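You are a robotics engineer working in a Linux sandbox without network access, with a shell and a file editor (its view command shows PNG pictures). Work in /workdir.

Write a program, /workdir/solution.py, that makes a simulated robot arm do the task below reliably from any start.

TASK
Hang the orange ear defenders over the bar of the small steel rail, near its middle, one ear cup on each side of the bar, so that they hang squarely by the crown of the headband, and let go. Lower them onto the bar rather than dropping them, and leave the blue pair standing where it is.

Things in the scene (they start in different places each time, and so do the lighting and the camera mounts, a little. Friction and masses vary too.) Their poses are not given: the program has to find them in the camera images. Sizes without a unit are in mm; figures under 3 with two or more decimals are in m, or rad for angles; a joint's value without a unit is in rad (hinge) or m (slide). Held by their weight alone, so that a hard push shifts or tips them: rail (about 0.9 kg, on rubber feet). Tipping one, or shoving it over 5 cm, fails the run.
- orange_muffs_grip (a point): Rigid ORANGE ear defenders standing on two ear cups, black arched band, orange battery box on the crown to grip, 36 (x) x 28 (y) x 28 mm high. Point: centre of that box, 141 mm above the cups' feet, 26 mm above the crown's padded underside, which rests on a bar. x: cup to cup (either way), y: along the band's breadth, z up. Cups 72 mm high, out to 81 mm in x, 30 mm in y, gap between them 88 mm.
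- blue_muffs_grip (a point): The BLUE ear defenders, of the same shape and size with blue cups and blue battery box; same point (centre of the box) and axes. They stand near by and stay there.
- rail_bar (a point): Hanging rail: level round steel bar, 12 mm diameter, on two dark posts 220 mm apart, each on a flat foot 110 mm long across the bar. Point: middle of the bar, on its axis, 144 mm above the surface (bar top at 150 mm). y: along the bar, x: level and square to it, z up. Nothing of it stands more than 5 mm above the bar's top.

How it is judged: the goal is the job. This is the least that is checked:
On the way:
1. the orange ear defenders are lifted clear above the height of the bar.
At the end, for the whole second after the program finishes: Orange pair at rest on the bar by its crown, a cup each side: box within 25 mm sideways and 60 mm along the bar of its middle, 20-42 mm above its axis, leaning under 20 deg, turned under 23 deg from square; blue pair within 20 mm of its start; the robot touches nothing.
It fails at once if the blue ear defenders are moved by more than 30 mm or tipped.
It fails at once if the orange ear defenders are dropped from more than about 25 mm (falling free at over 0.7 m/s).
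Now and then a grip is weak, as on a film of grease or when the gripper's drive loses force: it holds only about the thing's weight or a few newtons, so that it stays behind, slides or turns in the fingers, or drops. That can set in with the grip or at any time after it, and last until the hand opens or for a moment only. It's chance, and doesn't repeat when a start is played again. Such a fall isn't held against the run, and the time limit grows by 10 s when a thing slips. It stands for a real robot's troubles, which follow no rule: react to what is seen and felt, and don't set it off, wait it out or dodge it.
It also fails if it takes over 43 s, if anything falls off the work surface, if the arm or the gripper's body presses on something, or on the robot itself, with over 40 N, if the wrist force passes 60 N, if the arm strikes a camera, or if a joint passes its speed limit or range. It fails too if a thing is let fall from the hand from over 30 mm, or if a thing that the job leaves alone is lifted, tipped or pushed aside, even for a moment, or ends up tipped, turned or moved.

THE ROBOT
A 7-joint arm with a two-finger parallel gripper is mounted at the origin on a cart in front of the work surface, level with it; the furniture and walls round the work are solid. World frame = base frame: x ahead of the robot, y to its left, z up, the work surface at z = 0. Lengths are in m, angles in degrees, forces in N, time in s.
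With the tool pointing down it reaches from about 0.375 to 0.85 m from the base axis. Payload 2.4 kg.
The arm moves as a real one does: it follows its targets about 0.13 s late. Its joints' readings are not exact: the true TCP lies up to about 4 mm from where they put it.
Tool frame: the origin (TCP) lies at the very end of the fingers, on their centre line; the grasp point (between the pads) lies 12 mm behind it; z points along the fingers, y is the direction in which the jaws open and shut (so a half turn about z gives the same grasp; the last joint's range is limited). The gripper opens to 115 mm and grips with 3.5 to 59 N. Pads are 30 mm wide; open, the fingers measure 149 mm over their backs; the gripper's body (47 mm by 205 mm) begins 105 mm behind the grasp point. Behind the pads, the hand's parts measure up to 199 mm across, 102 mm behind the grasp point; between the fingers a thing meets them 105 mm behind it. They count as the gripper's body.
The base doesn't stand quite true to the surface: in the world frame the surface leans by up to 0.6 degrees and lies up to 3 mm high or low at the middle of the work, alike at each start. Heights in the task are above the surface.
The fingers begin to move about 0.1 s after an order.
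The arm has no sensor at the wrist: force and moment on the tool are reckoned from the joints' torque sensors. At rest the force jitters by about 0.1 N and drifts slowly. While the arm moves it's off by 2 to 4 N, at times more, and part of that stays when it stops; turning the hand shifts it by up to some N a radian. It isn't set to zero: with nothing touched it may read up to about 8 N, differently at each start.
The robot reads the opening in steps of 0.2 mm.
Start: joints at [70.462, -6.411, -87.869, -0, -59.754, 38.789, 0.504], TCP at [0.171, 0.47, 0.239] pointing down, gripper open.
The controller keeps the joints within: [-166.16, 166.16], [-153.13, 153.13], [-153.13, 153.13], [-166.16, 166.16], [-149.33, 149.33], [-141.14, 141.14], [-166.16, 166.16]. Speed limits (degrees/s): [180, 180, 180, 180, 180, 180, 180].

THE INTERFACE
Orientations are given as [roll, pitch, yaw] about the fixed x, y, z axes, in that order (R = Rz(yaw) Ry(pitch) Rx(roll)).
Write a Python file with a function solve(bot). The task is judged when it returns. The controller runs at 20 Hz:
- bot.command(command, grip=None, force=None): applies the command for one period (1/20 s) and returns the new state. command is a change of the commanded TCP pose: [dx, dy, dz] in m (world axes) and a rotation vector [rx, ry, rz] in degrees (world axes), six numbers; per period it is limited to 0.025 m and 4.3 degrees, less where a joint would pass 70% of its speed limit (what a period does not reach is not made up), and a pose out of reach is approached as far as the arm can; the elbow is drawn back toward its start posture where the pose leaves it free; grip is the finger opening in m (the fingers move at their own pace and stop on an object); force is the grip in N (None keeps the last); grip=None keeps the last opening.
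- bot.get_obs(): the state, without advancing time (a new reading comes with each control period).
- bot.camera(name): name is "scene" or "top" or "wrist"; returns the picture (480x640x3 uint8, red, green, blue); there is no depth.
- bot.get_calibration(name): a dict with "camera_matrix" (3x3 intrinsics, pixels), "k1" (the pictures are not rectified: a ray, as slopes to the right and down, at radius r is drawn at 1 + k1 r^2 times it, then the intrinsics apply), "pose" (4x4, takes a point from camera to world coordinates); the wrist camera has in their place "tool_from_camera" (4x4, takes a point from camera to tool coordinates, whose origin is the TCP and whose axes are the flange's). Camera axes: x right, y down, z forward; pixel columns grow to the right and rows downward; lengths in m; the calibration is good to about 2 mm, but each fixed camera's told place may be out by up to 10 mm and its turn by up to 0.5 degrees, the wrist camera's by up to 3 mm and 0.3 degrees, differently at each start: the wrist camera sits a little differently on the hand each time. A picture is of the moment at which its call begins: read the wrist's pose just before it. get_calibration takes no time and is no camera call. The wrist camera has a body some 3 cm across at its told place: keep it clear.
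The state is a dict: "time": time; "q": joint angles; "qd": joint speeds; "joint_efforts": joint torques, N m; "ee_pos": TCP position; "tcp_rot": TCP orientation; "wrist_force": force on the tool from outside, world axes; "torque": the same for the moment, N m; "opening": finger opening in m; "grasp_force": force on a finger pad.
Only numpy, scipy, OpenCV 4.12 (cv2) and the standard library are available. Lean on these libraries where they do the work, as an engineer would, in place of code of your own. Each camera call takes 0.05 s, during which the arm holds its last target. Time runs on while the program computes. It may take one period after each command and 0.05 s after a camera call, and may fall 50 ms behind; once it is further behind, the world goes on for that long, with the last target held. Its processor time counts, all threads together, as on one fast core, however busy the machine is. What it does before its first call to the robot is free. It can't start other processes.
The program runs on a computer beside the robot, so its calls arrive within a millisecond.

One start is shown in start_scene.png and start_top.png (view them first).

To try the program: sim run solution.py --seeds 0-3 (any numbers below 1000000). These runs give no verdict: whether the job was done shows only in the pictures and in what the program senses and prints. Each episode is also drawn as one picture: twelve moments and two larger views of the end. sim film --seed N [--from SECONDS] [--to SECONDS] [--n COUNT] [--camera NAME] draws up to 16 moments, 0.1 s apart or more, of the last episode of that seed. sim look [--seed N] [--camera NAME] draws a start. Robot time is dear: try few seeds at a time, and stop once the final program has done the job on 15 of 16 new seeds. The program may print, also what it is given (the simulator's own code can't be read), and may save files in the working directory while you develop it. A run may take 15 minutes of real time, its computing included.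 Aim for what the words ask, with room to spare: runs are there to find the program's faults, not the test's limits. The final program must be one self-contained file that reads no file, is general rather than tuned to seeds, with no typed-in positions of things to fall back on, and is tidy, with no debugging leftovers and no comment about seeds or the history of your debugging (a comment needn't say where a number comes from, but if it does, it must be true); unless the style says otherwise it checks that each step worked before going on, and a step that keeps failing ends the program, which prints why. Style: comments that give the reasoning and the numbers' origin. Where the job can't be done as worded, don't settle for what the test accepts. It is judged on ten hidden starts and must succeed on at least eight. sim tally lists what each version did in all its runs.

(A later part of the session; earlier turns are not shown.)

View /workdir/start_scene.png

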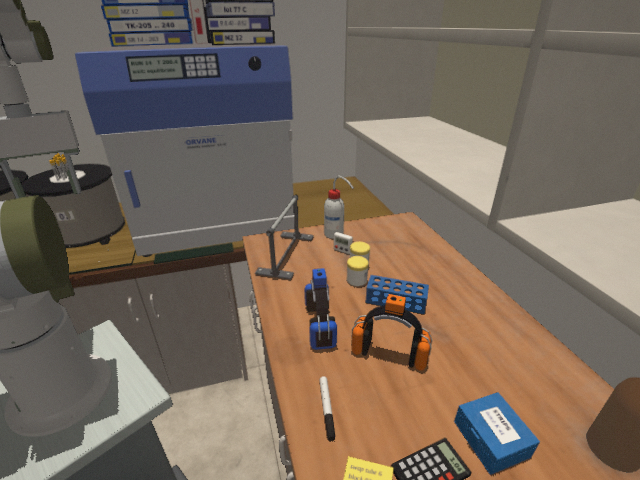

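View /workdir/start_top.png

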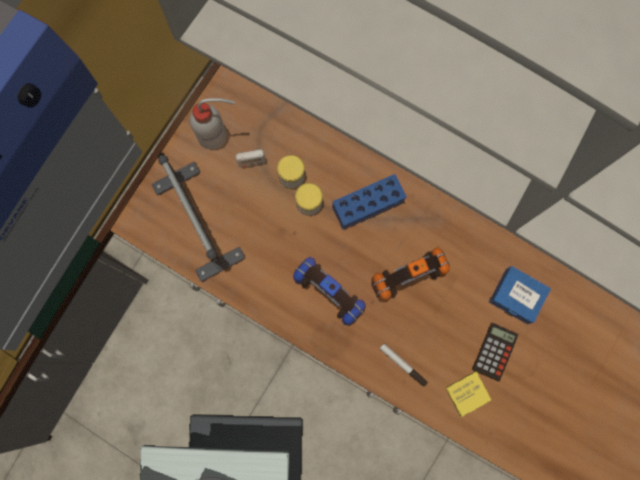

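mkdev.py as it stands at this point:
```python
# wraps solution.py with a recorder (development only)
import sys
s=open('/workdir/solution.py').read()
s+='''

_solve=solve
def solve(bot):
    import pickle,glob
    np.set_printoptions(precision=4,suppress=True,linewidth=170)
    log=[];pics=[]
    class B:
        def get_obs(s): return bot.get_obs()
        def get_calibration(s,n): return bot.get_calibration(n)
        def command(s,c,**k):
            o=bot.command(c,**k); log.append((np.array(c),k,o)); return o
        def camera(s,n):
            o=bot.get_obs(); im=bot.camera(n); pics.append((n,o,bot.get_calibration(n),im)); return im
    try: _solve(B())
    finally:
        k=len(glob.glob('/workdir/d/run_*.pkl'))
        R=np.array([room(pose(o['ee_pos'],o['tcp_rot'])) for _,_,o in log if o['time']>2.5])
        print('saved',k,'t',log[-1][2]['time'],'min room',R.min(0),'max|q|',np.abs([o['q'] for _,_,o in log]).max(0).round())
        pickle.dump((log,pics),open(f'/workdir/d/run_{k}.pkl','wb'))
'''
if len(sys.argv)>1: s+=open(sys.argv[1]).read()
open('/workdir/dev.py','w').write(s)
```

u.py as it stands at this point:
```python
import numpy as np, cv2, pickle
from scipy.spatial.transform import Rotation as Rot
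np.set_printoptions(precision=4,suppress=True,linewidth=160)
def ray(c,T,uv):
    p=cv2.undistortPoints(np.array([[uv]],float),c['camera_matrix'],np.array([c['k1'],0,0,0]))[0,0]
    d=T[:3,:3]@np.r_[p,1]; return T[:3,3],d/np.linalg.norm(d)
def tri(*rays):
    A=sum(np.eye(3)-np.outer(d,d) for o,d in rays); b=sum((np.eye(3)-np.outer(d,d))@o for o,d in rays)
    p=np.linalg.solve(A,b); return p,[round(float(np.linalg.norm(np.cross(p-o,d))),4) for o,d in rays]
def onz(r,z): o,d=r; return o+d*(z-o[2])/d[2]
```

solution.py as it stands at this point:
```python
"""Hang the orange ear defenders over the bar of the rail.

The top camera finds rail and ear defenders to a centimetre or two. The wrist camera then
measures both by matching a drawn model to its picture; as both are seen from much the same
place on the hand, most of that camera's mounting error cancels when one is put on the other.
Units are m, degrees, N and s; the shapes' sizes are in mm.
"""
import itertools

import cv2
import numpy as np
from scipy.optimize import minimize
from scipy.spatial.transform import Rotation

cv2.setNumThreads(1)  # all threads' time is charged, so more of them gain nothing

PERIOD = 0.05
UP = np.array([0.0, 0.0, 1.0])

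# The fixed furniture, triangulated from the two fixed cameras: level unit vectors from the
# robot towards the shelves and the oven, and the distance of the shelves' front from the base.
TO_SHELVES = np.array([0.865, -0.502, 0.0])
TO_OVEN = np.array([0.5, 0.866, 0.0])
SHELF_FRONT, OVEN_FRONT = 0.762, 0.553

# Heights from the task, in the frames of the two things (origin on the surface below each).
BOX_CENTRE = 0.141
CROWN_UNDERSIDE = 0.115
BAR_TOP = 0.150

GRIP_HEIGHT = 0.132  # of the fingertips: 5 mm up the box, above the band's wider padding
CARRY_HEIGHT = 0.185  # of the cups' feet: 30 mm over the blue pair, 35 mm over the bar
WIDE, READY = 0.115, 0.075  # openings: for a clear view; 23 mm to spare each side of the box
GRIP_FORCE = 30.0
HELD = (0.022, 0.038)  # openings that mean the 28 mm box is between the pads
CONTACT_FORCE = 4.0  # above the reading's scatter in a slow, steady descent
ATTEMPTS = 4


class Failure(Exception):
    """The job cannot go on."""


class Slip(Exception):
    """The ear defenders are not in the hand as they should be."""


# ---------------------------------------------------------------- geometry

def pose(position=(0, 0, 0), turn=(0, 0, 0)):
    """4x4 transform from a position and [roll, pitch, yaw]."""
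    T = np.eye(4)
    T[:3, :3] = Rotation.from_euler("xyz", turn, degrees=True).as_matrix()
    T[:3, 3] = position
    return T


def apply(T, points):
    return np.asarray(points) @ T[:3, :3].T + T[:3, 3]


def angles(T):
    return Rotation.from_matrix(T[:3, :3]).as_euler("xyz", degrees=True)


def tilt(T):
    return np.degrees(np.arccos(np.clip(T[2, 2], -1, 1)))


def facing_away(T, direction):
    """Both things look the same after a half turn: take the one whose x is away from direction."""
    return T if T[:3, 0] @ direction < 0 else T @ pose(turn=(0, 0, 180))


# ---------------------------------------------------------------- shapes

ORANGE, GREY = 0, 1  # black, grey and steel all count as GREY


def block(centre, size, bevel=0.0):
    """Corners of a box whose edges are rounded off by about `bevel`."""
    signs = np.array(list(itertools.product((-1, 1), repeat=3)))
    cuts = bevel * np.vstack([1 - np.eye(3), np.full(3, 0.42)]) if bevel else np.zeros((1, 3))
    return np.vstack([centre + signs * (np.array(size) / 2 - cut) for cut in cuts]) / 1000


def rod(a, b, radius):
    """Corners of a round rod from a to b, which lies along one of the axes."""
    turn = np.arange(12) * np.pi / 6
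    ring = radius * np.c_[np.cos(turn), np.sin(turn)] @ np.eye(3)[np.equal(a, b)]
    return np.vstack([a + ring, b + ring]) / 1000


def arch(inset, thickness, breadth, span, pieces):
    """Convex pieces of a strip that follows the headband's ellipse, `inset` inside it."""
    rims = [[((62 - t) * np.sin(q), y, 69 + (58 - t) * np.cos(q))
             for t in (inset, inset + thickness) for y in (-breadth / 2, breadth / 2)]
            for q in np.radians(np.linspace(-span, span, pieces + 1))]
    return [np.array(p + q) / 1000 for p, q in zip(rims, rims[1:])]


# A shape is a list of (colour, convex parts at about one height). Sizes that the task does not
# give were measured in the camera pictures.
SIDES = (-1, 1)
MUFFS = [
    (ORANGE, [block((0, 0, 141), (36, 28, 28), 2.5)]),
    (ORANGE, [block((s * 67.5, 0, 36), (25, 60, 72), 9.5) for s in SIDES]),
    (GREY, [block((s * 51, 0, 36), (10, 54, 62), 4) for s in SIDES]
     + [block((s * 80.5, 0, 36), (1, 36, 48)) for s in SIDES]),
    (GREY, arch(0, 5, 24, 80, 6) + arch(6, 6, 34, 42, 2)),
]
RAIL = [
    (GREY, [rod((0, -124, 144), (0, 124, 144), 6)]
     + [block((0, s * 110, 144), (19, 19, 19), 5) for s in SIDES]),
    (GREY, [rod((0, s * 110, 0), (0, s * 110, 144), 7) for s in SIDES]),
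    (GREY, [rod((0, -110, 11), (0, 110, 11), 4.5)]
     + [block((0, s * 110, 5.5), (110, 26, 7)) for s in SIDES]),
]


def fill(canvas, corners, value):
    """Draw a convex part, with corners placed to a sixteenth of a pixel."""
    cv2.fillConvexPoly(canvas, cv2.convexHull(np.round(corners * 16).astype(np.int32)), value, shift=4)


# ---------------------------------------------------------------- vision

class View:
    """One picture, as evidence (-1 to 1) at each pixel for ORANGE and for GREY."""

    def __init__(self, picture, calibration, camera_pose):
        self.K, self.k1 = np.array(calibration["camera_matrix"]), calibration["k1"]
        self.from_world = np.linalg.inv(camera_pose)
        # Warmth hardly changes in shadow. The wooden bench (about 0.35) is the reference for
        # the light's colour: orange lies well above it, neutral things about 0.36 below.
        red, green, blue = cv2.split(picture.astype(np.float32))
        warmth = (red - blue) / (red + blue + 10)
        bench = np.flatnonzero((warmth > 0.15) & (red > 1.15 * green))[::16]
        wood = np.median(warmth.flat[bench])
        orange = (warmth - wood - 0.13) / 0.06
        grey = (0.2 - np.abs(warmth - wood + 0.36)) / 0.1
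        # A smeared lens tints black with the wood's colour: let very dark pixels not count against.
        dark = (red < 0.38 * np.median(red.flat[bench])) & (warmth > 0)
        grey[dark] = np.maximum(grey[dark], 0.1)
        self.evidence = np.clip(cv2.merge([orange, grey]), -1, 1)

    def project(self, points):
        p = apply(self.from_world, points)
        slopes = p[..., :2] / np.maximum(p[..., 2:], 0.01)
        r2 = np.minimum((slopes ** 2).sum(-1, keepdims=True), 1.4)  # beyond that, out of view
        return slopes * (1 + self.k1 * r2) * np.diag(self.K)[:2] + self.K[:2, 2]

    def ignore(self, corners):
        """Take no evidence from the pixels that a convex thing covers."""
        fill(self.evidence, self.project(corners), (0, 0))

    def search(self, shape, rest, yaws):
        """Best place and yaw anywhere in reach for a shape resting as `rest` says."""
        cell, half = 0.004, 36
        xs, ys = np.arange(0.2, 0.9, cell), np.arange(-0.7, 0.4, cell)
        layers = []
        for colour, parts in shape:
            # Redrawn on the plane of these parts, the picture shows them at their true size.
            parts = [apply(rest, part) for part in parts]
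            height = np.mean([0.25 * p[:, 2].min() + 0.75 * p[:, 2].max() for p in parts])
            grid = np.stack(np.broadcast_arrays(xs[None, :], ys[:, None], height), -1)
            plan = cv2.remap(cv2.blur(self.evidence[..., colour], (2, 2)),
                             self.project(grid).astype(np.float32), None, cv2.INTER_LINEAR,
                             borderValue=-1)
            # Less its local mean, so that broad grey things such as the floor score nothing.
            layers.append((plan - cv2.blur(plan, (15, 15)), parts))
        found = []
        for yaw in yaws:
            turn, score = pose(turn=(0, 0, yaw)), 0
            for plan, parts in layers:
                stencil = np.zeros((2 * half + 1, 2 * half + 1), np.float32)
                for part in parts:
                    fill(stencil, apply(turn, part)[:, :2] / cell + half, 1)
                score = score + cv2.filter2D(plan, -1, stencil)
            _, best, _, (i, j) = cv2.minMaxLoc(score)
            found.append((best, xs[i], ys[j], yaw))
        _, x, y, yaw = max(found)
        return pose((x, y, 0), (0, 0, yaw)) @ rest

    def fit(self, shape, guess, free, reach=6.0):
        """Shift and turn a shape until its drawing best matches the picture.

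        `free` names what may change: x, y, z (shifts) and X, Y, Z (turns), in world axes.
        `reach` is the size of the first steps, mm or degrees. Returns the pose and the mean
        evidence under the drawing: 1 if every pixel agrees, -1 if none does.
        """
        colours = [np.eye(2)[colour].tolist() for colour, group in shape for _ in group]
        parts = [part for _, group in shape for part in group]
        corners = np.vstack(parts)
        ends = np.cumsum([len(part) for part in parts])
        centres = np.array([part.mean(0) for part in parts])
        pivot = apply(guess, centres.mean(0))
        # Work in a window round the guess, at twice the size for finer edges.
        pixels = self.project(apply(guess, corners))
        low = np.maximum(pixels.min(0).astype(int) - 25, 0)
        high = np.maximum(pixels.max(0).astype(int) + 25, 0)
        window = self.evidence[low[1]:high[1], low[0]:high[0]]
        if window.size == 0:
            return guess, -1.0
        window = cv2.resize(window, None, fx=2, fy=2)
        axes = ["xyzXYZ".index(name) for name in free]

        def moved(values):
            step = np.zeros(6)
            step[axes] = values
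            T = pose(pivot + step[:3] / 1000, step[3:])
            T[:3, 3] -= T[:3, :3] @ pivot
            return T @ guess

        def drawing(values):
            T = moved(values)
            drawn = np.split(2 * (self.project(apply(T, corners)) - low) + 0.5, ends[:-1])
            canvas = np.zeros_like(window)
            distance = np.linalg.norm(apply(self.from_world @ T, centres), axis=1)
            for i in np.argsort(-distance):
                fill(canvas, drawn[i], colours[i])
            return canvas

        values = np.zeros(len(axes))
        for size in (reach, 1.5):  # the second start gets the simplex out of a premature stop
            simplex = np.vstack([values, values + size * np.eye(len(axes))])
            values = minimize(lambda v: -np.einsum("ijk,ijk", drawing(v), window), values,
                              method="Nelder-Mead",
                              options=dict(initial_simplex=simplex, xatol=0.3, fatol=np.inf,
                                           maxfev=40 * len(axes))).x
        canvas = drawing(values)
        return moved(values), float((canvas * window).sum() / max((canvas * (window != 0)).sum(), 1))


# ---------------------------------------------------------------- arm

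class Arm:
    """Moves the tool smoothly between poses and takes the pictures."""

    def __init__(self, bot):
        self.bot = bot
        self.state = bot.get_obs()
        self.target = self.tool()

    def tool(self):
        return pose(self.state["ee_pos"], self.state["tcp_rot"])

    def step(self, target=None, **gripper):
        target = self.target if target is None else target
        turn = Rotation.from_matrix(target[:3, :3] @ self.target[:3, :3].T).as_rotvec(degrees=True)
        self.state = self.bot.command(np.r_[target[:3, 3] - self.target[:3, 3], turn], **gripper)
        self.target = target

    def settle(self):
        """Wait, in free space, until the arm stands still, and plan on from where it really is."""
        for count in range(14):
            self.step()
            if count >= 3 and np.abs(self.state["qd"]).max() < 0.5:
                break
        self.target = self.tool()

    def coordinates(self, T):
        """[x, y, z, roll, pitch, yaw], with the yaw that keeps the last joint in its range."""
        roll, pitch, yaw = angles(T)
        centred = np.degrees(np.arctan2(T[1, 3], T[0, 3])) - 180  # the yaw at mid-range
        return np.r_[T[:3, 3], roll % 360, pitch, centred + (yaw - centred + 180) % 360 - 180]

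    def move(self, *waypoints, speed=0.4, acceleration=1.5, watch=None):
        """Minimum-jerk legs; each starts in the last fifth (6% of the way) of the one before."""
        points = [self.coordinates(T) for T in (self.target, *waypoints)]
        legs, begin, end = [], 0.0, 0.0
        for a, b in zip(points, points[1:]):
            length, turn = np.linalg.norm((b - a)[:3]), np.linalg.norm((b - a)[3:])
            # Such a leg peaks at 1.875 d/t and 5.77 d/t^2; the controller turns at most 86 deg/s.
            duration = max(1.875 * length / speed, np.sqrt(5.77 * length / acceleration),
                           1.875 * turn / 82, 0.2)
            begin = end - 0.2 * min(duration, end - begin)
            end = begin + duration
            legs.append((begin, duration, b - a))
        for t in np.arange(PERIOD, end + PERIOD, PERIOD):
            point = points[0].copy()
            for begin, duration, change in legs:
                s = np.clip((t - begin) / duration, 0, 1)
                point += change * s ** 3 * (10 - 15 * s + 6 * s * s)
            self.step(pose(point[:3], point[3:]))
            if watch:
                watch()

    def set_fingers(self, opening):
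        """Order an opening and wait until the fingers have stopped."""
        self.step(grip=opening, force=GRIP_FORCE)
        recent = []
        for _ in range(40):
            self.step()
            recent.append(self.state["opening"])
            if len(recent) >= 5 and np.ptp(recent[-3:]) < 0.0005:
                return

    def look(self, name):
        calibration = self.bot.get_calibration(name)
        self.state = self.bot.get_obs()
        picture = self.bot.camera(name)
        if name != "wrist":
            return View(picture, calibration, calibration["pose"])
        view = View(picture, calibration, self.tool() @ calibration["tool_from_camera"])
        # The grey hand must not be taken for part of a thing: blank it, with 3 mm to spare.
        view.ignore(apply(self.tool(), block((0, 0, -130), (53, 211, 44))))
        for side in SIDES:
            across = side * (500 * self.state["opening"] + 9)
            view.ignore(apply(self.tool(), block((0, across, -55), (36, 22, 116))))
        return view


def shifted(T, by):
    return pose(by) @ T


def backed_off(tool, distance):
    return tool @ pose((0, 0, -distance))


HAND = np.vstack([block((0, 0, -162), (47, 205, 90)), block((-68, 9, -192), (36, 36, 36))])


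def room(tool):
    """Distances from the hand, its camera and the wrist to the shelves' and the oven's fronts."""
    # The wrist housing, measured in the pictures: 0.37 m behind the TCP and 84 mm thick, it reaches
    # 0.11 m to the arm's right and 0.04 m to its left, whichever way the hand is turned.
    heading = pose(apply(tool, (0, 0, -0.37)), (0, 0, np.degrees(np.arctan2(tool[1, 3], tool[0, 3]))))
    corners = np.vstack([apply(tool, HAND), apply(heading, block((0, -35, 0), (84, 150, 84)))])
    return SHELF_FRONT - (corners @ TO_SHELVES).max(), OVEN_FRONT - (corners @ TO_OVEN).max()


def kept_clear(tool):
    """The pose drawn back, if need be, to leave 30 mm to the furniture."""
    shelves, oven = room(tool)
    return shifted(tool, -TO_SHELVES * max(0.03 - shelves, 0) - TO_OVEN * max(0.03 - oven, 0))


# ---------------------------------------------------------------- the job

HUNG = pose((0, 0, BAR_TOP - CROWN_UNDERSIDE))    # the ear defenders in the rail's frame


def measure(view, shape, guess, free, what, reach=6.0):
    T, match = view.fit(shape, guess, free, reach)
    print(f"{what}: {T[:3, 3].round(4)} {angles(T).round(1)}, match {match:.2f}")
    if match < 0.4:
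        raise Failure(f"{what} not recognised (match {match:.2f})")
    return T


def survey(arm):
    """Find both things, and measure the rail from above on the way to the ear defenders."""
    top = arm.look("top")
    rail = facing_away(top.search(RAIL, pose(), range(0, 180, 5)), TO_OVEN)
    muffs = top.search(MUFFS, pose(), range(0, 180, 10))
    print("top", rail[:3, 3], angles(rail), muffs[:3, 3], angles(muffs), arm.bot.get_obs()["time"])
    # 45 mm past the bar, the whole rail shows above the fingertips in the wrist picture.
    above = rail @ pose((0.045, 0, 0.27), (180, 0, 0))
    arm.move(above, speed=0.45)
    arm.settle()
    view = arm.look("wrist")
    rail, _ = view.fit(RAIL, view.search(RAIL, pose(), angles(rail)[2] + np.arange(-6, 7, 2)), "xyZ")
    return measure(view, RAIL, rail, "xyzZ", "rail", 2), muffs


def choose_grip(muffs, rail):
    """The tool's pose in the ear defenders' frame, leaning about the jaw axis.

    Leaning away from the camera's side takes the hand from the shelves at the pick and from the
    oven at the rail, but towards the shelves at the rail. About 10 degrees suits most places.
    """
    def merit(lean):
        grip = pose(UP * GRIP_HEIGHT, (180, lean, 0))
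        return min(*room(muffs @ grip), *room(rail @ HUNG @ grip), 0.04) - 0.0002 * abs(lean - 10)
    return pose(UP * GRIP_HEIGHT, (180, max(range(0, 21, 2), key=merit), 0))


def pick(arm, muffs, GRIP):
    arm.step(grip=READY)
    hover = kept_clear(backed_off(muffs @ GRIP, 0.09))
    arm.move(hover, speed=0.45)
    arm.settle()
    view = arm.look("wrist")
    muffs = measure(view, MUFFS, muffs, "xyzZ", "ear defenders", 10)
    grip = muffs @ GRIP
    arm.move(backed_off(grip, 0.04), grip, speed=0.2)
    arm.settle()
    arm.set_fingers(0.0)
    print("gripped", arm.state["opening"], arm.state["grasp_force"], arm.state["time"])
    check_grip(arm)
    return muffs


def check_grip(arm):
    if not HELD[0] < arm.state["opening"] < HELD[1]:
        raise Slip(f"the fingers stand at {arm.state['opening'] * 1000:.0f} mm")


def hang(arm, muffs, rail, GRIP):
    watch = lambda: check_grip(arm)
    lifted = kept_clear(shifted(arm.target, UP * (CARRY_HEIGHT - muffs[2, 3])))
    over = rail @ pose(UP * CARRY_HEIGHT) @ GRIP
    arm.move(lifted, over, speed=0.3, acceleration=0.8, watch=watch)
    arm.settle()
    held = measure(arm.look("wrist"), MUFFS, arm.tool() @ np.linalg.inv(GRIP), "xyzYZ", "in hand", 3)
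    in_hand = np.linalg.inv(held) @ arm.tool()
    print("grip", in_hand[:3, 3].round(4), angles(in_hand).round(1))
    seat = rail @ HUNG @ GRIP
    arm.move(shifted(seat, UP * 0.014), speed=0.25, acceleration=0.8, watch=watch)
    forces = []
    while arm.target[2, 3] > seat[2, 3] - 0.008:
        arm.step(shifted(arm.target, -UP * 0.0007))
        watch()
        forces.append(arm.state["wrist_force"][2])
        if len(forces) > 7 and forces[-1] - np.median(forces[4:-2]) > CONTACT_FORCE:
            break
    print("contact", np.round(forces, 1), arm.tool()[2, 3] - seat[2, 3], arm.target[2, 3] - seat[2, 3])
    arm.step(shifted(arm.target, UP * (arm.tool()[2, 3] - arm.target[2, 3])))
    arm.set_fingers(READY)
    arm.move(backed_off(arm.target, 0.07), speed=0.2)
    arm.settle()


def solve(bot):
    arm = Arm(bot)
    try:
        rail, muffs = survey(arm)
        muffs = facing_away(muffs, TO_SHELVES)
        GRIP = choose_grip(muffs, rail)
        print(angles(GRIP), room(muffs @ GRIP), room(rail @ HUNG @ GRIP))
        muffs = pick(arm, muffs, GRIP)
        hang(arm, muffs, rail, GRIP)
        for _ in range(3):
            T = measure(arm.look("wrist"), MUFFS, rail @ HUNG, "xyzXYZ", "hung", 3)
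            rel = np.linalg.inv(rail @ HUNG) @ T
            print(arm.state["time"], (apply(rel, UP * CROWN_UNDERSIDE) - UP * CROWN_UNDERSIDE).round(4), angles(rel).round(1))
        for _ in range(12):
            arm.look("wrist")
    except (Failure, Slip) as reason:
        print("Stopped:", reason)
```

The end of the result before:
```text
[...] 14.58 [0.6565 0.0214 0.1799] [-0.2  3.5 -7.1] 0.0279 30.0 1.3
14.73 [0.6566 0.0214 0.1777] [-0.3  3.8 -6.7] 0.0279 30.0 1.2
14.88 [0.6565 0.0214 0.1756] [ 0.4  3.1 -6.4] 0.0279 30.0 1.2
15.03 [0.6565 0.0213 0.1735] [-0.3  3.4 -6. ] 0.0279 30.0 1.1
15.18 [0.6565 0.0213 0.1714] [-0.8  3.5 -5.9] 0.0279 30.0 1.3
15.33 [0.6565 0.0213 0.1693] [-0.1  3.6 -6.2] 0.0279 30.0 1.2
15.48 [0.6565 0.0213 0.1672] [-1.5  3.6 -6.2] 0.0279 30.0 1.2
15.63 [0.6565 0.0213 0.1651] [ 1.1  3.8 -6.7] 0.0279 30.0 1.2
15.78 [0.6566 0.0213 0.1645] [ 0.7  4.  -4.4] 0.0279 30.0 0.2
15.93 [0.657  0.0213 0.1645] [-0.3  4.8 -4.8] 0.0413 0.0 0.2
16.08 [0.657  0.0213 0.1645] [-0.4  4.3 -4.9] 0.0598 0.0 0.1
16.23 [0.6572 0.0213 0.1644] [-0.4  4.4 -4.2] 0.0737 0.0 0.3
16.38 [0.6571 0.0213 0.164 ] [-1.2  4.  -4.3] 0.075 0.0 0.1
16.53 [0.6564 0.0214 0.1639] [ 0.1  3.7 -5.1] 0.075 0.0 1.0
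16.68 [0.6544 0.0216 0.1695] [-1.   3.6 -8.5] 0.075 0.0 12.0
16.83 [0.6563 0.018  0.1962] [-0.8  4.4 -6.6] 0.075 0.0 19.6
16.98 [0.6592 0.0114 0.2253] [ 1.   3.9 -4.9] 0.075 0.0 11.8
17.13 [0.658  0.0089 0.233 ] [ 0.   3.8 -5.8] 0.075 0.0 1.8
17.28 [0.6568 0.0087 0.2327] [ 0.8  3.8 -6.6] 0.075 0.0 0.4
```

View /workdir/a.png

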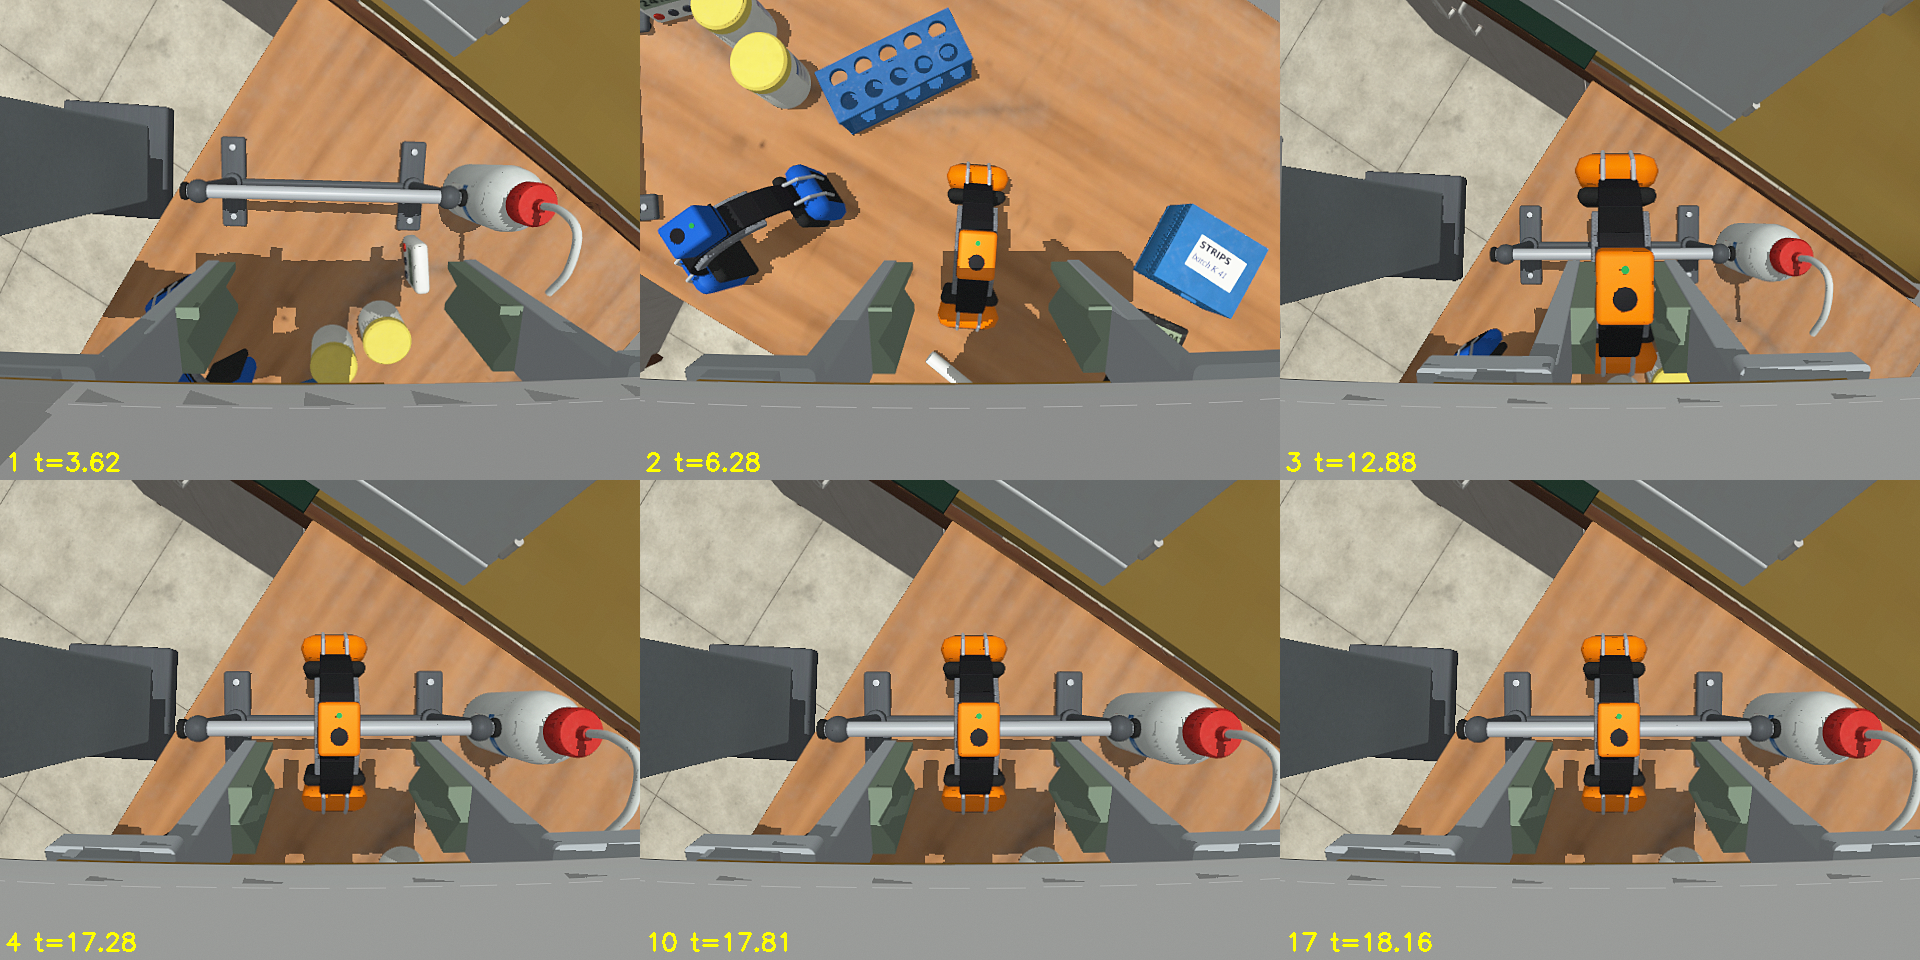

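```bash
cd /workdir; python3 - <<'E'
s=open('solution.py').read()
head=s[:s.index('# ---------------------------------------------------------------- the job')]
head=head.replace('''WIDE, READY = 0.115, 0.075  # openings: for a clear view; 23 mm to spare each side of the box
''','''WIDE, READY = 0.115, 0.056  # openings: for a clear view; 14 mm to spare each side of the box
''').replace('''ATTEMPTS = 4
''','''RECOGNISED = 0.45    # least match of a drawing; a right one gets about 0.8, a wrong one under 0.2
TIME_LIMIT, SLIP_ALLOWANCE = 43.0, 10.0
ATTEMPT_TIME = 13.0  # from above the ear defenders to the last check
''')
head=head.replace("and X, Y, Z (turns), in world axes.","and X, Y, Z (turns), in its own axes.")
head=head.replace("pivot = apply(guess, centres.mean(0))","pivot = centres.mean(0)").replace("return T @ guess","return guess @ T")
head=head.replace('''    def coordinates(self, T):
        """[x, y, z, roll, pitch, yaw], with the yaw that keeps the last joint in its range."""
        roll, pitch, yaw = angles(T)
        centred = np.degrees(np.arctan2(T[1, 3], T[0, 3])) - 180  # the yaw at mid-range
        return np.r_[T[:3, 3], roll % 360, pitch, centred + (yaw - centred + 180) % 360 - 180]

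''','').replace('self.coordinates(T)','coordinates(T)')
head=head.replace('''class Arm:
''','''def heading(T):
    return np.degrees(np.arctan2(T[1, 3], T[0, 3]))


def twist(tool):
    """How far the last joint is from mid-range, at which the tool's x points at the base."""
    return (angles(tool)[2] - heading(tool)) % 360 - 180


def coordinates(tool):
    """[x, y, z, roll, pitch, yaw], unwrapped so that a move never passes the last joint's stop."""
    roll, pitch, _ = angles(tool)
    return np.r_[tool[:3, 3], roll % 360, pitch, heading(tool) - 180 + twist(tool)]


class Arm:
''')
head=head.replace('''    heading = pose(apply(tool, (0, 0, -0.37)), (0, 0, np.degrees(np.arctan2(tool[1, 3], tool[0, 3]))))
    corners = np.vstack([apply(tool, HAND), apply(heading, block((0, -35, 0), (84, 150, 84)))])
''','''    wrist = pose(apply(tool, (0, 0, -0.37)), (0, 0, heading(tool)))
    corners = np.vstack([apply(tool, HAND), apply(wrist, WRIST)])
''').replace('''(36, 36, 36))])
''','''(36, 36, 36))])
WRIST = block((0, -35, 0), (84, 150, 84))
''')
head=head.replace('''    def set_fingers(''','''    def trim(self, goal):
        """Take out the millimetre or two that friction in the joints leaves after a move."""
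        for _ in range(3):
            self.settle()
            if np.linalg.norm(goal[:3, 3] - self.target[:3, 3]) < 0.0015:
                return
            self.move(goal)

    def set_fingers(''')
job='''# ---------------------------------------------------------------- the job

HUNG = pose(UP * (BAR_TOP - CROWN_UNDERSIDE))  # the ear defenders in the rail's frame
LYING = pose(UP * 0.03, (90, 0, 0)) @ pose(UP * -0.07)  # on the sides of the 60 mm cups
HALF_TURN = pose(turn=(0, 0, 180))


def survey(arm):
    """Find both things, and measure the rail from above on the way to the ear defenders."""
    top = arm.look("top")
    rail = facing_away(top.search(RAIL, pose(), range(0, 180, 5)), TO_OVEN)
    muffs = top.search(MUFFS, pose(), range(0, 180, 10))
    for _ in range(2):
        # From 45 mm past the bar, the whole rail shows above the fingertips in the wrist picture.
        arm.move(kept_clear(rail @ pose((0.045, 0, 0.27), (180, 0, 0))), speed=0.45)
        arm.settle()
        view = arm.look("wrist")
        guess = view.search(RAIL, pose(), angles(rail)[2] + np.arange(-6, 7, 3))
        rail, match = view.fit(RAIL, guess, "xyZ", 3)
        print("rail", rail[:3, 3], angles(rail), match)
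        if match > RECOGNISED:
            return rail, muffs
    raise Failure("the rail was not recognised from above")


def choose_grip(muffs, rail):
    """The ear defenders' pose (or its half turn) and the tool's pose in their frame.

    The hand may lean about the jaw axis. Leaning takes it from the shelves at the pick but
    towards them at the rail, so room at both comes first, and then a short turn on the way.
    """
    choices = []
    for turned, lean in itertools.product((muffs, muffs @ HALF_TURN), range(0, 21, 4)):
        grip = pose(UP * GRIP_HEIGHT, (180, lean, 0))
        take, leave = turned @ grip, rail @ HUNG @ grip
        if abs(twist(take)) < 150:  # the last joint stops at 166
            squeeze = max(0.03 - min(*room(take), *room(leave)), 0)
            turn = abs(coordinates(take)[5] - coordinates(leave)[5])
            choices.append((10000 * squeeze + turn + abs(lean - 8), turned, grip))
    return min(choices, key=lambda choice: choice[0])[1:]


def recognise(arm, guess):
    """The ear defenders' pose from one wrist picture: near the guess, or else anywhere in view."""
    view = arm.look("wrist")
    muffs, match = view.fit(MUFFS, view.fit(MUFFS, guess, "xyZ", 10)[0], "xyzXYZ", 3)
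    if match < 0.65:
        for rest, yaws in ((pose(), range(0, 180, 12)), (LYING, range(0, 360, 12))):
            other, its_match = view.fit(MUFFS, view.search(MUFFS, rest, yaws), "xyzXYZ")
            if its_match > match + 0.05:
                muffs, match = other, its_match
    print("muffs", arm.state["time"], muffs[:3, 3], angles(muffs), match)
    return muffs if match > RECOGNISED else None


def inspect(arm, muffs, rail):
    """Measure the ear defenders from straight above them, the hand already turned to grip."""
    arm.step(grip=WIDE)
    for _ in range(3):
        muffs, grip = choose_grip(muffs, rail)
        hover = backed_off(muffs @ grip, 0.09)
        arm.move(kept_clear(hover), speed=0.45)
        arm.settle()
        seen = recognise(arm, muffs)
        if seen is None:
            continue
        if tilt(seen) > 30:
            raise Failure("the ear defenders have fallen over")
        seen = facing_away(seen, -muffs[:3, 0])
        if tilt(seen) < 3:  # no more than the fit's scatter: they stand level
            seen = pose(apply(seen, UP * BOX_CENTRE) - UP * BOX_CENTRE, (0, 0, angles(seen)[2]))
        if np.linalg.norm(seen[:3, 3] - muffs[:3, 3]) < 0.035 and seen[:3, 0] @ muffs[:3, 0] > 0.97:
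            return seen, grip
        muffs = seen
    raise Failure("the ear defenders were not recognised from above")


def pick(arm, tool):
    """Come down round the battery box and close the fingers on its two broad sides."""
    resting = arm.state["wrist_force"]

    def unhindered():
        if np.linalg.norm(arm.state["wrist_force"] - resting) > 12:
            raise Mishap("the fingers met something on the way down")

    arm.step(grip=READY)
    arm.move(backed_off(tool, 0.04), tool, speed=0.15, acceleration=0.7, watch=unhindered)
    arm.trim(tool)
    arm.set_fingers(0.0)
    print("gripped", arm.state["time"], arm.tool()[:3, 3] - tool[:3, 3], arm.state["opening"])
    if not HELD[0] < arm.state["opening"] < HELD[1]:
        raise Mishap(f"the fingers closed to {arm.state['opening'] * 1000:.0f} mm, not on the box")


def still_held(arm):
    if arm.state["opening"] < HELD[0]:
        raise Slip("the ear defenders slipped out of the fingers")


def measure_grip(arm, grip):
    """The tool's pose in the ear defenders' frame as it is now. The pads allow no other change."""
    muffs, match = arm.look("wrist").fit(MUFFS, arm.tool() @ np.linalg.inv(grip), "xyzY", 4)
    arm.step()
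    still_held(arm)
    print("in hand", arm.state["time"], (np.linalg.inv(muffs) @ arm.tool())[:3, 3], angles(np.linalg.inv(muffs) @ arm.tool()), match)
    return np.linalg.inv(muffs) @ arm.tool() if match > RECOGNISED else grip


def lower_until_borne(arm, seat):
    """Lower the load onto a support that is expected with the tool at `seat`. True if it was felt."""
    arm.move(shifted(seat, UP * 0.012), speed=0.25, acceleration=0.8, watch=lambda: still_held(arm))
    forces, borne = [], False
    # 14 mm/s. The fingertips are 17 mm above the crown's underside, so they stay off the bar.
    while not borne and arm.target[2, 3] > seat[2, 3] - 0.015:
        arm.step(shifted(arm.target, -UP * 0.0007))
        still_held(arm)
        forces.append(arm.state["wrist_force"][2])
        borne = len(forces) > 4 and forces[-1] - np.median(forces[:-2]) > CONTACT_FORCE
    print("contact", np.round(forces[-8:], 1), arm.tool()[2, 3] - seat[2, 3], borne)
    arm.step(shifted(arm.target, UP * 0.002))  # give back the arm's lag, so as not to press
    return borne


def hang(arm, muffs, grip, rail):
    """Lift the gripped ear defenders, carry them over the bar and lower them onto it."""
    gently = dict(speed=0.3, acceleration=0.8, watch=lambda: still_held(arm))
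    lifted = kept_clear(shifted(arm.target, UP * (CARRY_HEIGHT - muffs[2, 3])))
    arm.move(lifted, rail @ pose(UP * CARRY_HEIGHT) @ grip, **gently)
    arm.settle()
    # If they have slid or turned in the fingers, it is still their crown that must meet the bar.
    held = measure_grip(arm, grip)
    crown = apply(np.linalg.inv(held), UP * CROWN_UNDERSIDE)
    lean = angles(grip)[1] + np.clip(angles(held)[1] - angles(grip)[1], -6, 6)
    seat = rail @ pose(UP * BAR_TOP, (180, lean, 0)) @ pose(-crown)
    if not lower_until_borne(arm, seat):
        print("The bar was not felt; the picture after letting go will tell.")


def let_go(arm):
    """Open the fingers and rise to where the wrist camera sees all round the hand."""
    arm.set_fingers(READY)
    clear = backed_off(arm.target, 0.035)
    above = shifted(clear, UP * max(0.25 - clear[2, 3], 0))
    arm.move(clear, kept_clear(above), speed=0.25)
    arm.set_fingers(WIDE)
    arm.settle()


def wait_until_still(arm):
    """Wait, 4 s at most, for three pictures over half a swing to show the orange parts unmoved."""
    masks = []
    for _ in range(20):
        masks.append(arm.look("wrist").evidence[:370, :, ORANGE] > 0)
        changed = [cv2.erode((a ^ masks[-1]).astype(np.uint8), np.ones((1, 3))).sum() for a in masks[-3:-1]]
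        print("still", changed)
        if len(changed) == 2 and max(changed) < 0.015 * masks[-1].sum():
            return
        for _ in range(3):
            arm.step()


def hangs_well(muffs, rail):
    """Whether they hang squarely near the middle, within about half of what the task allows."""
    relative = np.linalg.inv(rail @ HUNG) @ muffs
    off = apply(relative, UP * BOX_CENTRE) - UP * BOX_CENTRE
    askew = np.degrees(np.arccos(min(abs(relative[0, 0]), 1)))
    print("hangs", off, tilt(relative), askew)
    return np.all(np.abs(off) < (0.012, 0.03, 0.012)) and tilt(relative) < 10 and askew < 12


def do_job(arm):
    rail, muffs = survey(arm)
    muffs, grip = inspect(arm, muffs, rail)
    # Both stand on the bench, and the ear defenders' sharp outline gives its height the better.
    rail = shifted(rail, UP * muffs[2, 3])
    deadline = TIME_LIMIT
    while True:
        try:
            pick(arm, muffs @ grip)
            hang(arm, muffs, grip, rail)
            muffs = rail @ HUNG
        except Mishap as mishap:
            print(f"At {arm.state['time']:.1f} s {mishap}.")
            if isinstance(mishap, Slip):
                deadline += SLIP_ALLOWANCE
        let_go(arm)
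        wait_until_still(arm)
        muffs = recognise(arm, muffs)
        if muffs is None:
            raise Failure("the ear defenders are nowhere to be seen below the hand")
        if hangs_well(muffs, rail):
            return
        if arm.state["time"] > deadline - ATTEMPT_TIME:
            raise Failure("they do not hang properly, and there is no time for another attempt")
        muffs, grip = inspect(arm, muffs, rail)


def solve(bot):
    try:
        do_job(Arm(bot))
        print("The orange ear defenders hang on the bar.")
    except Failure as failure:
        print(f"Stopped: {failure}.")
'''
head=head.replace('''class Slip(Exception):
    """The ear defenders are not in the hand as they should be."""
''','''class Mishap(Exception):
    """An attempt went wrong; it can be made again."""


class Slip(Mishap):
    """The grip did not hold."""
''')
open('solution.py','w').write(head+job)
E
python3 mkdev.py; sim run dev.py --seeds 3,14,31 2>&1 || true
```

```text
seed 3: ran (22.44 s, 0.69 s of it while the program computed)
  peaks (forces smoothed over 0.04 s; joint_speed as a share of its limit): {'wrist_N': 5.4, 'joint_speed': 0.47}
  printed:
    rail [0.6244 0.0205 0.    ] [  0.       0.     -63.9743] 0.9507598280906677
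    muffs 8.1583 [ 0.5199 -0.4521 -0.0007] [  0.2411  -0.4453 107.4016] 0.8008115291595459
    gripped 10.125 [ 0.     -0.0003 -0.0002] 0.027864
    in hand 16.225 [-0.0003 -0.0003  0.1297] [-179.9983   20.4883   -0.0002] 0.7154399156570435
    contact [-1.8 -1.6 -1.5 -0.4 -0.9 -1.3 -1.2  3.3] 0.003292150775014102 True
    still []
    still [np.uint64(0)]
    still [np.uint64(0), np.uint64(1)]
    muffs 20.925 [0.6236 0.0202 0.035 ] [ -0.1015  -0.1928 -63.8945] 0.7986660003662109
    hangs [-0.0006 -0.0005  0.0008] 0.21790827884900862 0.2086520528390949
    The orange ear defenders hang on the bar.
    saved 2 t 20.875 min room [0.0238 0.1335] max|q| [ 70.  26.  93.  20.  64.  66. 124.]
seed 14: ran (21.85 s, 1.75 s of it while the program computed)
  peaks (forces smoothed over 0.04 s; joint_speed as a share of its limit): {'wrist_N': 5.49, 'joint_speed': 0.49}
  printed:
    rail [0.6709 0.0269 0.    ] [  0.      0.    -52.774] 0.8736664652824402
    muffs 7.4167 [ 0.5085 -0.2092 -0.0009] [ -0.3177  -0.2175 174.2737] 0.4636724591255188
    gripped 10.0833 [ 0.0001 -0.0003 -0.0006] 0.027864
    in hand 14.9333 [-0.0003 -0.0002  0.1315] [-179.8903    7.5841    0.0146] 0.5118138790130615
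    contact [-2.9 -2.3 -2.2 -2.5 -2.5 -2.4 -2.3  1.9] 0.0005097367552468202 True
    still []
    still [np.uint64(29)]
    still [np.uint64(37), np.uint64(0)]
    muffs 19.8333 [0.6707 0.026  0.0351] [ -0.3751  -0.3547 -52.8045] 0.4112852215766907
    Stopped: the ear defenders are nowhere to be seen below the hand.
    saved 1 t 19.7833 min room [0.0523 0.0735] max|q| [ 70.  28.  99.   8.  62.  66. 129.]
seed 31: ran (23.74 s, 1.29 s of it while the program computed)
  peaks (forces smoothed over 0.04 s; joint_speed as a share of its limit): {'wrist_N': 4.88, 'joint_speed': 0.43}
  printed:
    rail [0.6764 0.0139 0.    ] [  0.       0.     -68.6143] 0.9543414115905762
    muffs 8.5 [ 0.5337 -0.4426 -0.0005] [  0.659   -0.4389 109.1164] 0.7406777143478394
    gripped 10.5917 [ 0.0003 -0.0002 -0.0003] 0.027864
    in hand 16.55 [-0.     -0.0023  0.1335] [-179.9109   16.2693    0.0276] 0.7419126629829407
    contact [-0.7 -1.1 -0.  -0.3 -0.   0.3  0.4  4.8] -0.0012301540535603062 True
    still []
    still [np.uint64(0)]
    still [np.uint64(4), np.uint64(5)]
    muffs 21.75 [0.677  0.0139 0.0352] [  0.1146   0.0031 -68.3219] 0.6215700507164001
    hangs [0.0002 0.0002 0.0007] 0.1146130720560192 0.2924027110223342
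    The orange ear defenders hang on the bar.
    saved 3 t 21.7 min room [0.0062 0.0994] max|q| [ 70.  31.  92.  16.  63.  69. 118.]
seed 3 drawn, picture: /workdir/pics/film_6_3.png
seed 14 drawn, picture: /workdir/pics/film_6_14.png
seed 31 drawn, picture: /workdir/pics/film_6_31.png
3 run
```

```bash
cd /workdir; cat > ev.py <<'E'
from u import *
import sys, solution as S
rows=[]
for a in sys.argv[1:]:
    r,i=map(int,a.split(':')); log,pics=pickle.load(open(f'd/run_{r}.pkl','rb')); n,o,c,im=pics[i]
    class B:
        def get_obs(s): return o
        def get_calibration(s,n): return c
        def camera(s,n): return im
    v=S.Arm(B()).look(n); e=v.evidence*127+127
    rows.append(np.vstack([im[...,::-1],np.dstack([e[...,1],e[...,1]*0,e[...,0]]).astype(np.uint8)]))
cv2.imwrite('a.png',np.hstack(rows))
E
python3 ev.py 1:2 1:-1 3:-1; python3 -c "
from u import *
import solution as S
log,pics=pickle.load(open('d/run_3.pkl','rb'))
for c,k,o in log[60::5]: print(round(o['time'],2),o['ee_pos'],o['tcp_rot'].round(),np.array(S.room(S.pose(o['ee_pos'],o['tcp_rot']))))
"
```

View /workdir/a.png

```text
3.52 [ 0.7012 -0.0208  0.2784] [-180.    1.  -70.] [0.0508 0.1282]
3.77 [ 0.7019 -0.0206  0.2789] [-180.    1.  -70.] [0.0505 0.1277]
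4.15 [ 0.7025 -0.021   0.2793] [-180.    1.  -70.] [0.0501 0.1279]
4.4 [ 0.7028 -0.0212  0.2795] [-180.    1.  -70.] [0.05  0.128]
4.65 [ 0.7008 -0.0237  0.2759] [180.   1. -71.] [0.0484 0.1321]
4.9 [ 0.698  -0.0324  0.2763] [-180.    1.  -75.] [0.0475 0.1454]
5.15 [ 0.6913 -0.0485  0.2744] [-180.    2.  -83.] [0.0398 0.1719]
5.4 [ 0.6813 -0.073   0.2708] [-180.    3.  -94.] [0.0294 0.2029]
5.65 [ 0.668  -0.1052  0.2662] [-180.    4. -108.] [0.0236 0.237 ]
5.9 [ 0.6519 -0.1439  0.2606] [-180.    6. -126.] [0.023  0.2809]
6.15 [ 0.634  -0.1868  0.2545] [-180.    7. -145.] [0.0238 0.329 ]
6.4 [ 0.616  -0.2292  0.2483] [ 180.    9. -165.] [0.0387 0.3674]
6.65 [ 0.5962 -0.2724  0.2413] [180.  11. 174.] [0.0579 0.3974]
6.9 [ 0.5786 -0.3125  0.2348] [180.  12. 156.] [0.0561 0.4331]
7.15 [ 0.5639 -0.3474  0.2291] [180.  13. 140.] [0.0523 0.4596]
7.4 [ 0.5529 -0.3757  0.2288] [180.  15. 127.] [0.0492 0.4795]
7.65 [ 0.5423 -0.394   0.2209] [180.  15. 118.] [0.0479 0.4964]
7.9 [ 0.5387 -0.4067  0.2196] [180.  16. 113.] [0.0375 0.5077]
8.15 [ 0.5375 -0.4139  0.2182] [180.  16. 110.] [0.0318 0.5134]
8.4 [ 0.5376 -0.4156  0.2179] [180.  16. 110.] [0.0303 0.5146]
8.79 [ 0.5377 -0.416   0.218 ] [180.  16. 110.] [0.03   0.5148]
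9.04 [ 0.5376 -0.421   0.2098] [180.  16. 110.] [0.0277 0.5191]
9.29 [ 0.5307 -0.4298  0.1739] [-180.   16.  109.] [0.027  0.5302]
9.54 [ 0.5343 -0.4361  0.1628] [180.  16. 109.] [0.0219 0.5337]
9.79 [ 0.5334 -0.441   0.1326] [-180.   16.  109.] [0.0189 0.5386]
10.04 [ 0.5353 -0.443   0.131 ] [-180.   16.  109.] [0.0169 0.5393]
10.29 [ 0.5353 -0.443   0.1308] [-180.   16.  109.] [0.0169 0.5393]
10.54 [ 0.5358 -0.4433  0.1312] [180.  16. 109.] [0.0165 0.5393]
10.79 [ 0.5353 -0.443   0.1312] [-180.   16.  109.] [0.0169 0.5393]
11.04 [ 0.5305 -0.4415  0.1543] [-179.   16.  109.] [0.0206 0.54  ]
11.29 [ 0.5299 -0.4411  0.2262] [-180.   16.  109.] [0.0227 0.5399]
11.54 [ 0.5268 -0.4395  0.2933] [180.  16. 109.] [0.0269 0.54  ]
11.79 [ 0.5245 -0.4371  0.3171] [180.  16. 109.] [0.0297 0.5394]
12.04 [ 0.5249 -0.4343  0.3188] [-180.   16.  111.] [0.0324 0.5368]
12.29 [ 0.5273 -0.4238  0.3171] [-180.   16.  115.] [0.0415 0.5266]
12.54 [ 0.5338 -0.4051  0.3176] [-180.   16.  122.] [0.0533 0.509 ]
12.79 [ 0.5431 -0.3773  0.318 ] [-180.   16.  133.] [0.0616 0.487 ]
13.04 [ 0.5554 -0.3409  0.3184] [-180.   16.  148.] [0.0748 0.4654]
13.29 [ 0.5714 -0.2986  0.319 ] [-180.   16.  166.] [0.0828 0.4296]
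13.54 [ 0.5865 -0.25    0.3191] [-180.   16. -175.] [0.0783 0.3978]
13.79 [ 0.6037 -0.2001  0.3187] [-180.   16. -154.] [0.0607 0.3742]
14.04 [ 0.6208 -0.1507  0.3183] [-180.   16. -134.] [0.053  0.3324]
14.29 [ 0.6351 -0.1042  0.3172] [-180.   16. -116.] [0.0522 0.2899]
14.54 [ 0.6493 -0.0643  0.3169] [-180.   16. -100.] [0.0443 0.248 ]
14.79 [ 0.6609 -0.0304  0.317 ] [-180.   16.  -87.] [0.0304 0.2007]
15.04 [ 0.6688 -0.0072  0.3167] [-180.   16.  -77.] [0.0193 0.1627]
15.29 [0.6738 0.0063 0.317 ] [-180.   16.  -72.] [0.0132 0.1406]
15.54 [0.6763 0.0125 0.3171] [180.  16. -69.] [0.0107 0.1307]
15.79 [0.6769 0.0135 0.3176] [180.  16. -69.] [0.0102 0.1289]
16.04 [0.6779 0.0134 0.3182] [-180.   16.  -69.] [0.0099 0.1285]
16.29 [0.6771 0.0136 0.3158] [180.  16. -69.] [0.0093 0.1285]
16.65 [0.6769 0.0137 0.3171] [180.  16. -69.] [0.0101 0.1286]
16.9 [0.6765 0.0136 0.3059] [-180.   16.  -69.] [0.0106 0.1289]
17.15 [0.6749 0.0136 0.2559] [180.  16. -69.] [0.011  0.1298]
17.4 [0.6723 0.0137 0.2013] [180.  16. -69.] [0.0122 0.131 ]
17.65 [0.6744 0.0134 0.1851] [-180.   16.  -69.] [0.0129 0.1306]
17.9 [0.675  0.0133 0.1803] [-180.   16.  -69.] [0.0123 0.1304]
18.15 [0.6751 0.0133 0.176 ] [-180.   16.  -69.] [0.0121 0.1304]
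18.4 [0.6746 0.0134 0.1723] [-180.   16.  -69.] [0.0121 0.1305]
18.65 [0.6743 0.0134 0.1688] [-180.   16.  -69.] [0.0122 0.1306]
18.9 [0.6743 0.0135 0.1668] [-180.   16.  -69.] [0.0123 0.1306]
19.15 [0.6736 0.0136 0.1663] [-180.   16.  -69.] [0.0124 0.1307]
19.4 [0.6732 0.0137 0.1659] [-180.   16.  -69.] [0.0124 0.1308]
19.65 [0.6744 0.0118 0.1744] [180.  16. -69.] [0.0104 0.1318]
19.9 [0.6772 0.0037 0.2025] [-180.   16.  -69.] [0.0066 0.1376]
20.15 [0.6605 0.0115 0.2457] [-180.   16.  -69.] [0.0252 0.1395]
20.4 [0.6555 0.0158 0.2521] [-180.   16.  -69.] [0.0295 0.138 ]
20.65 [0.6556 0.0165 0.2528] [-180.   16.  -69.] [0.0298 0.1373]
20.9 [0.6558 0.0167 0.2531] [-180.   16.  -69.] [0.0299 0.1371]
21.15 [0.6555 0.0168 0.2532] [-180.   16.  -69.] [0.0299 0.1371]
21.45 [0.6555 0.0168 0.2523] [-180.   16.  -69.] [0.0297 0.1371]
```

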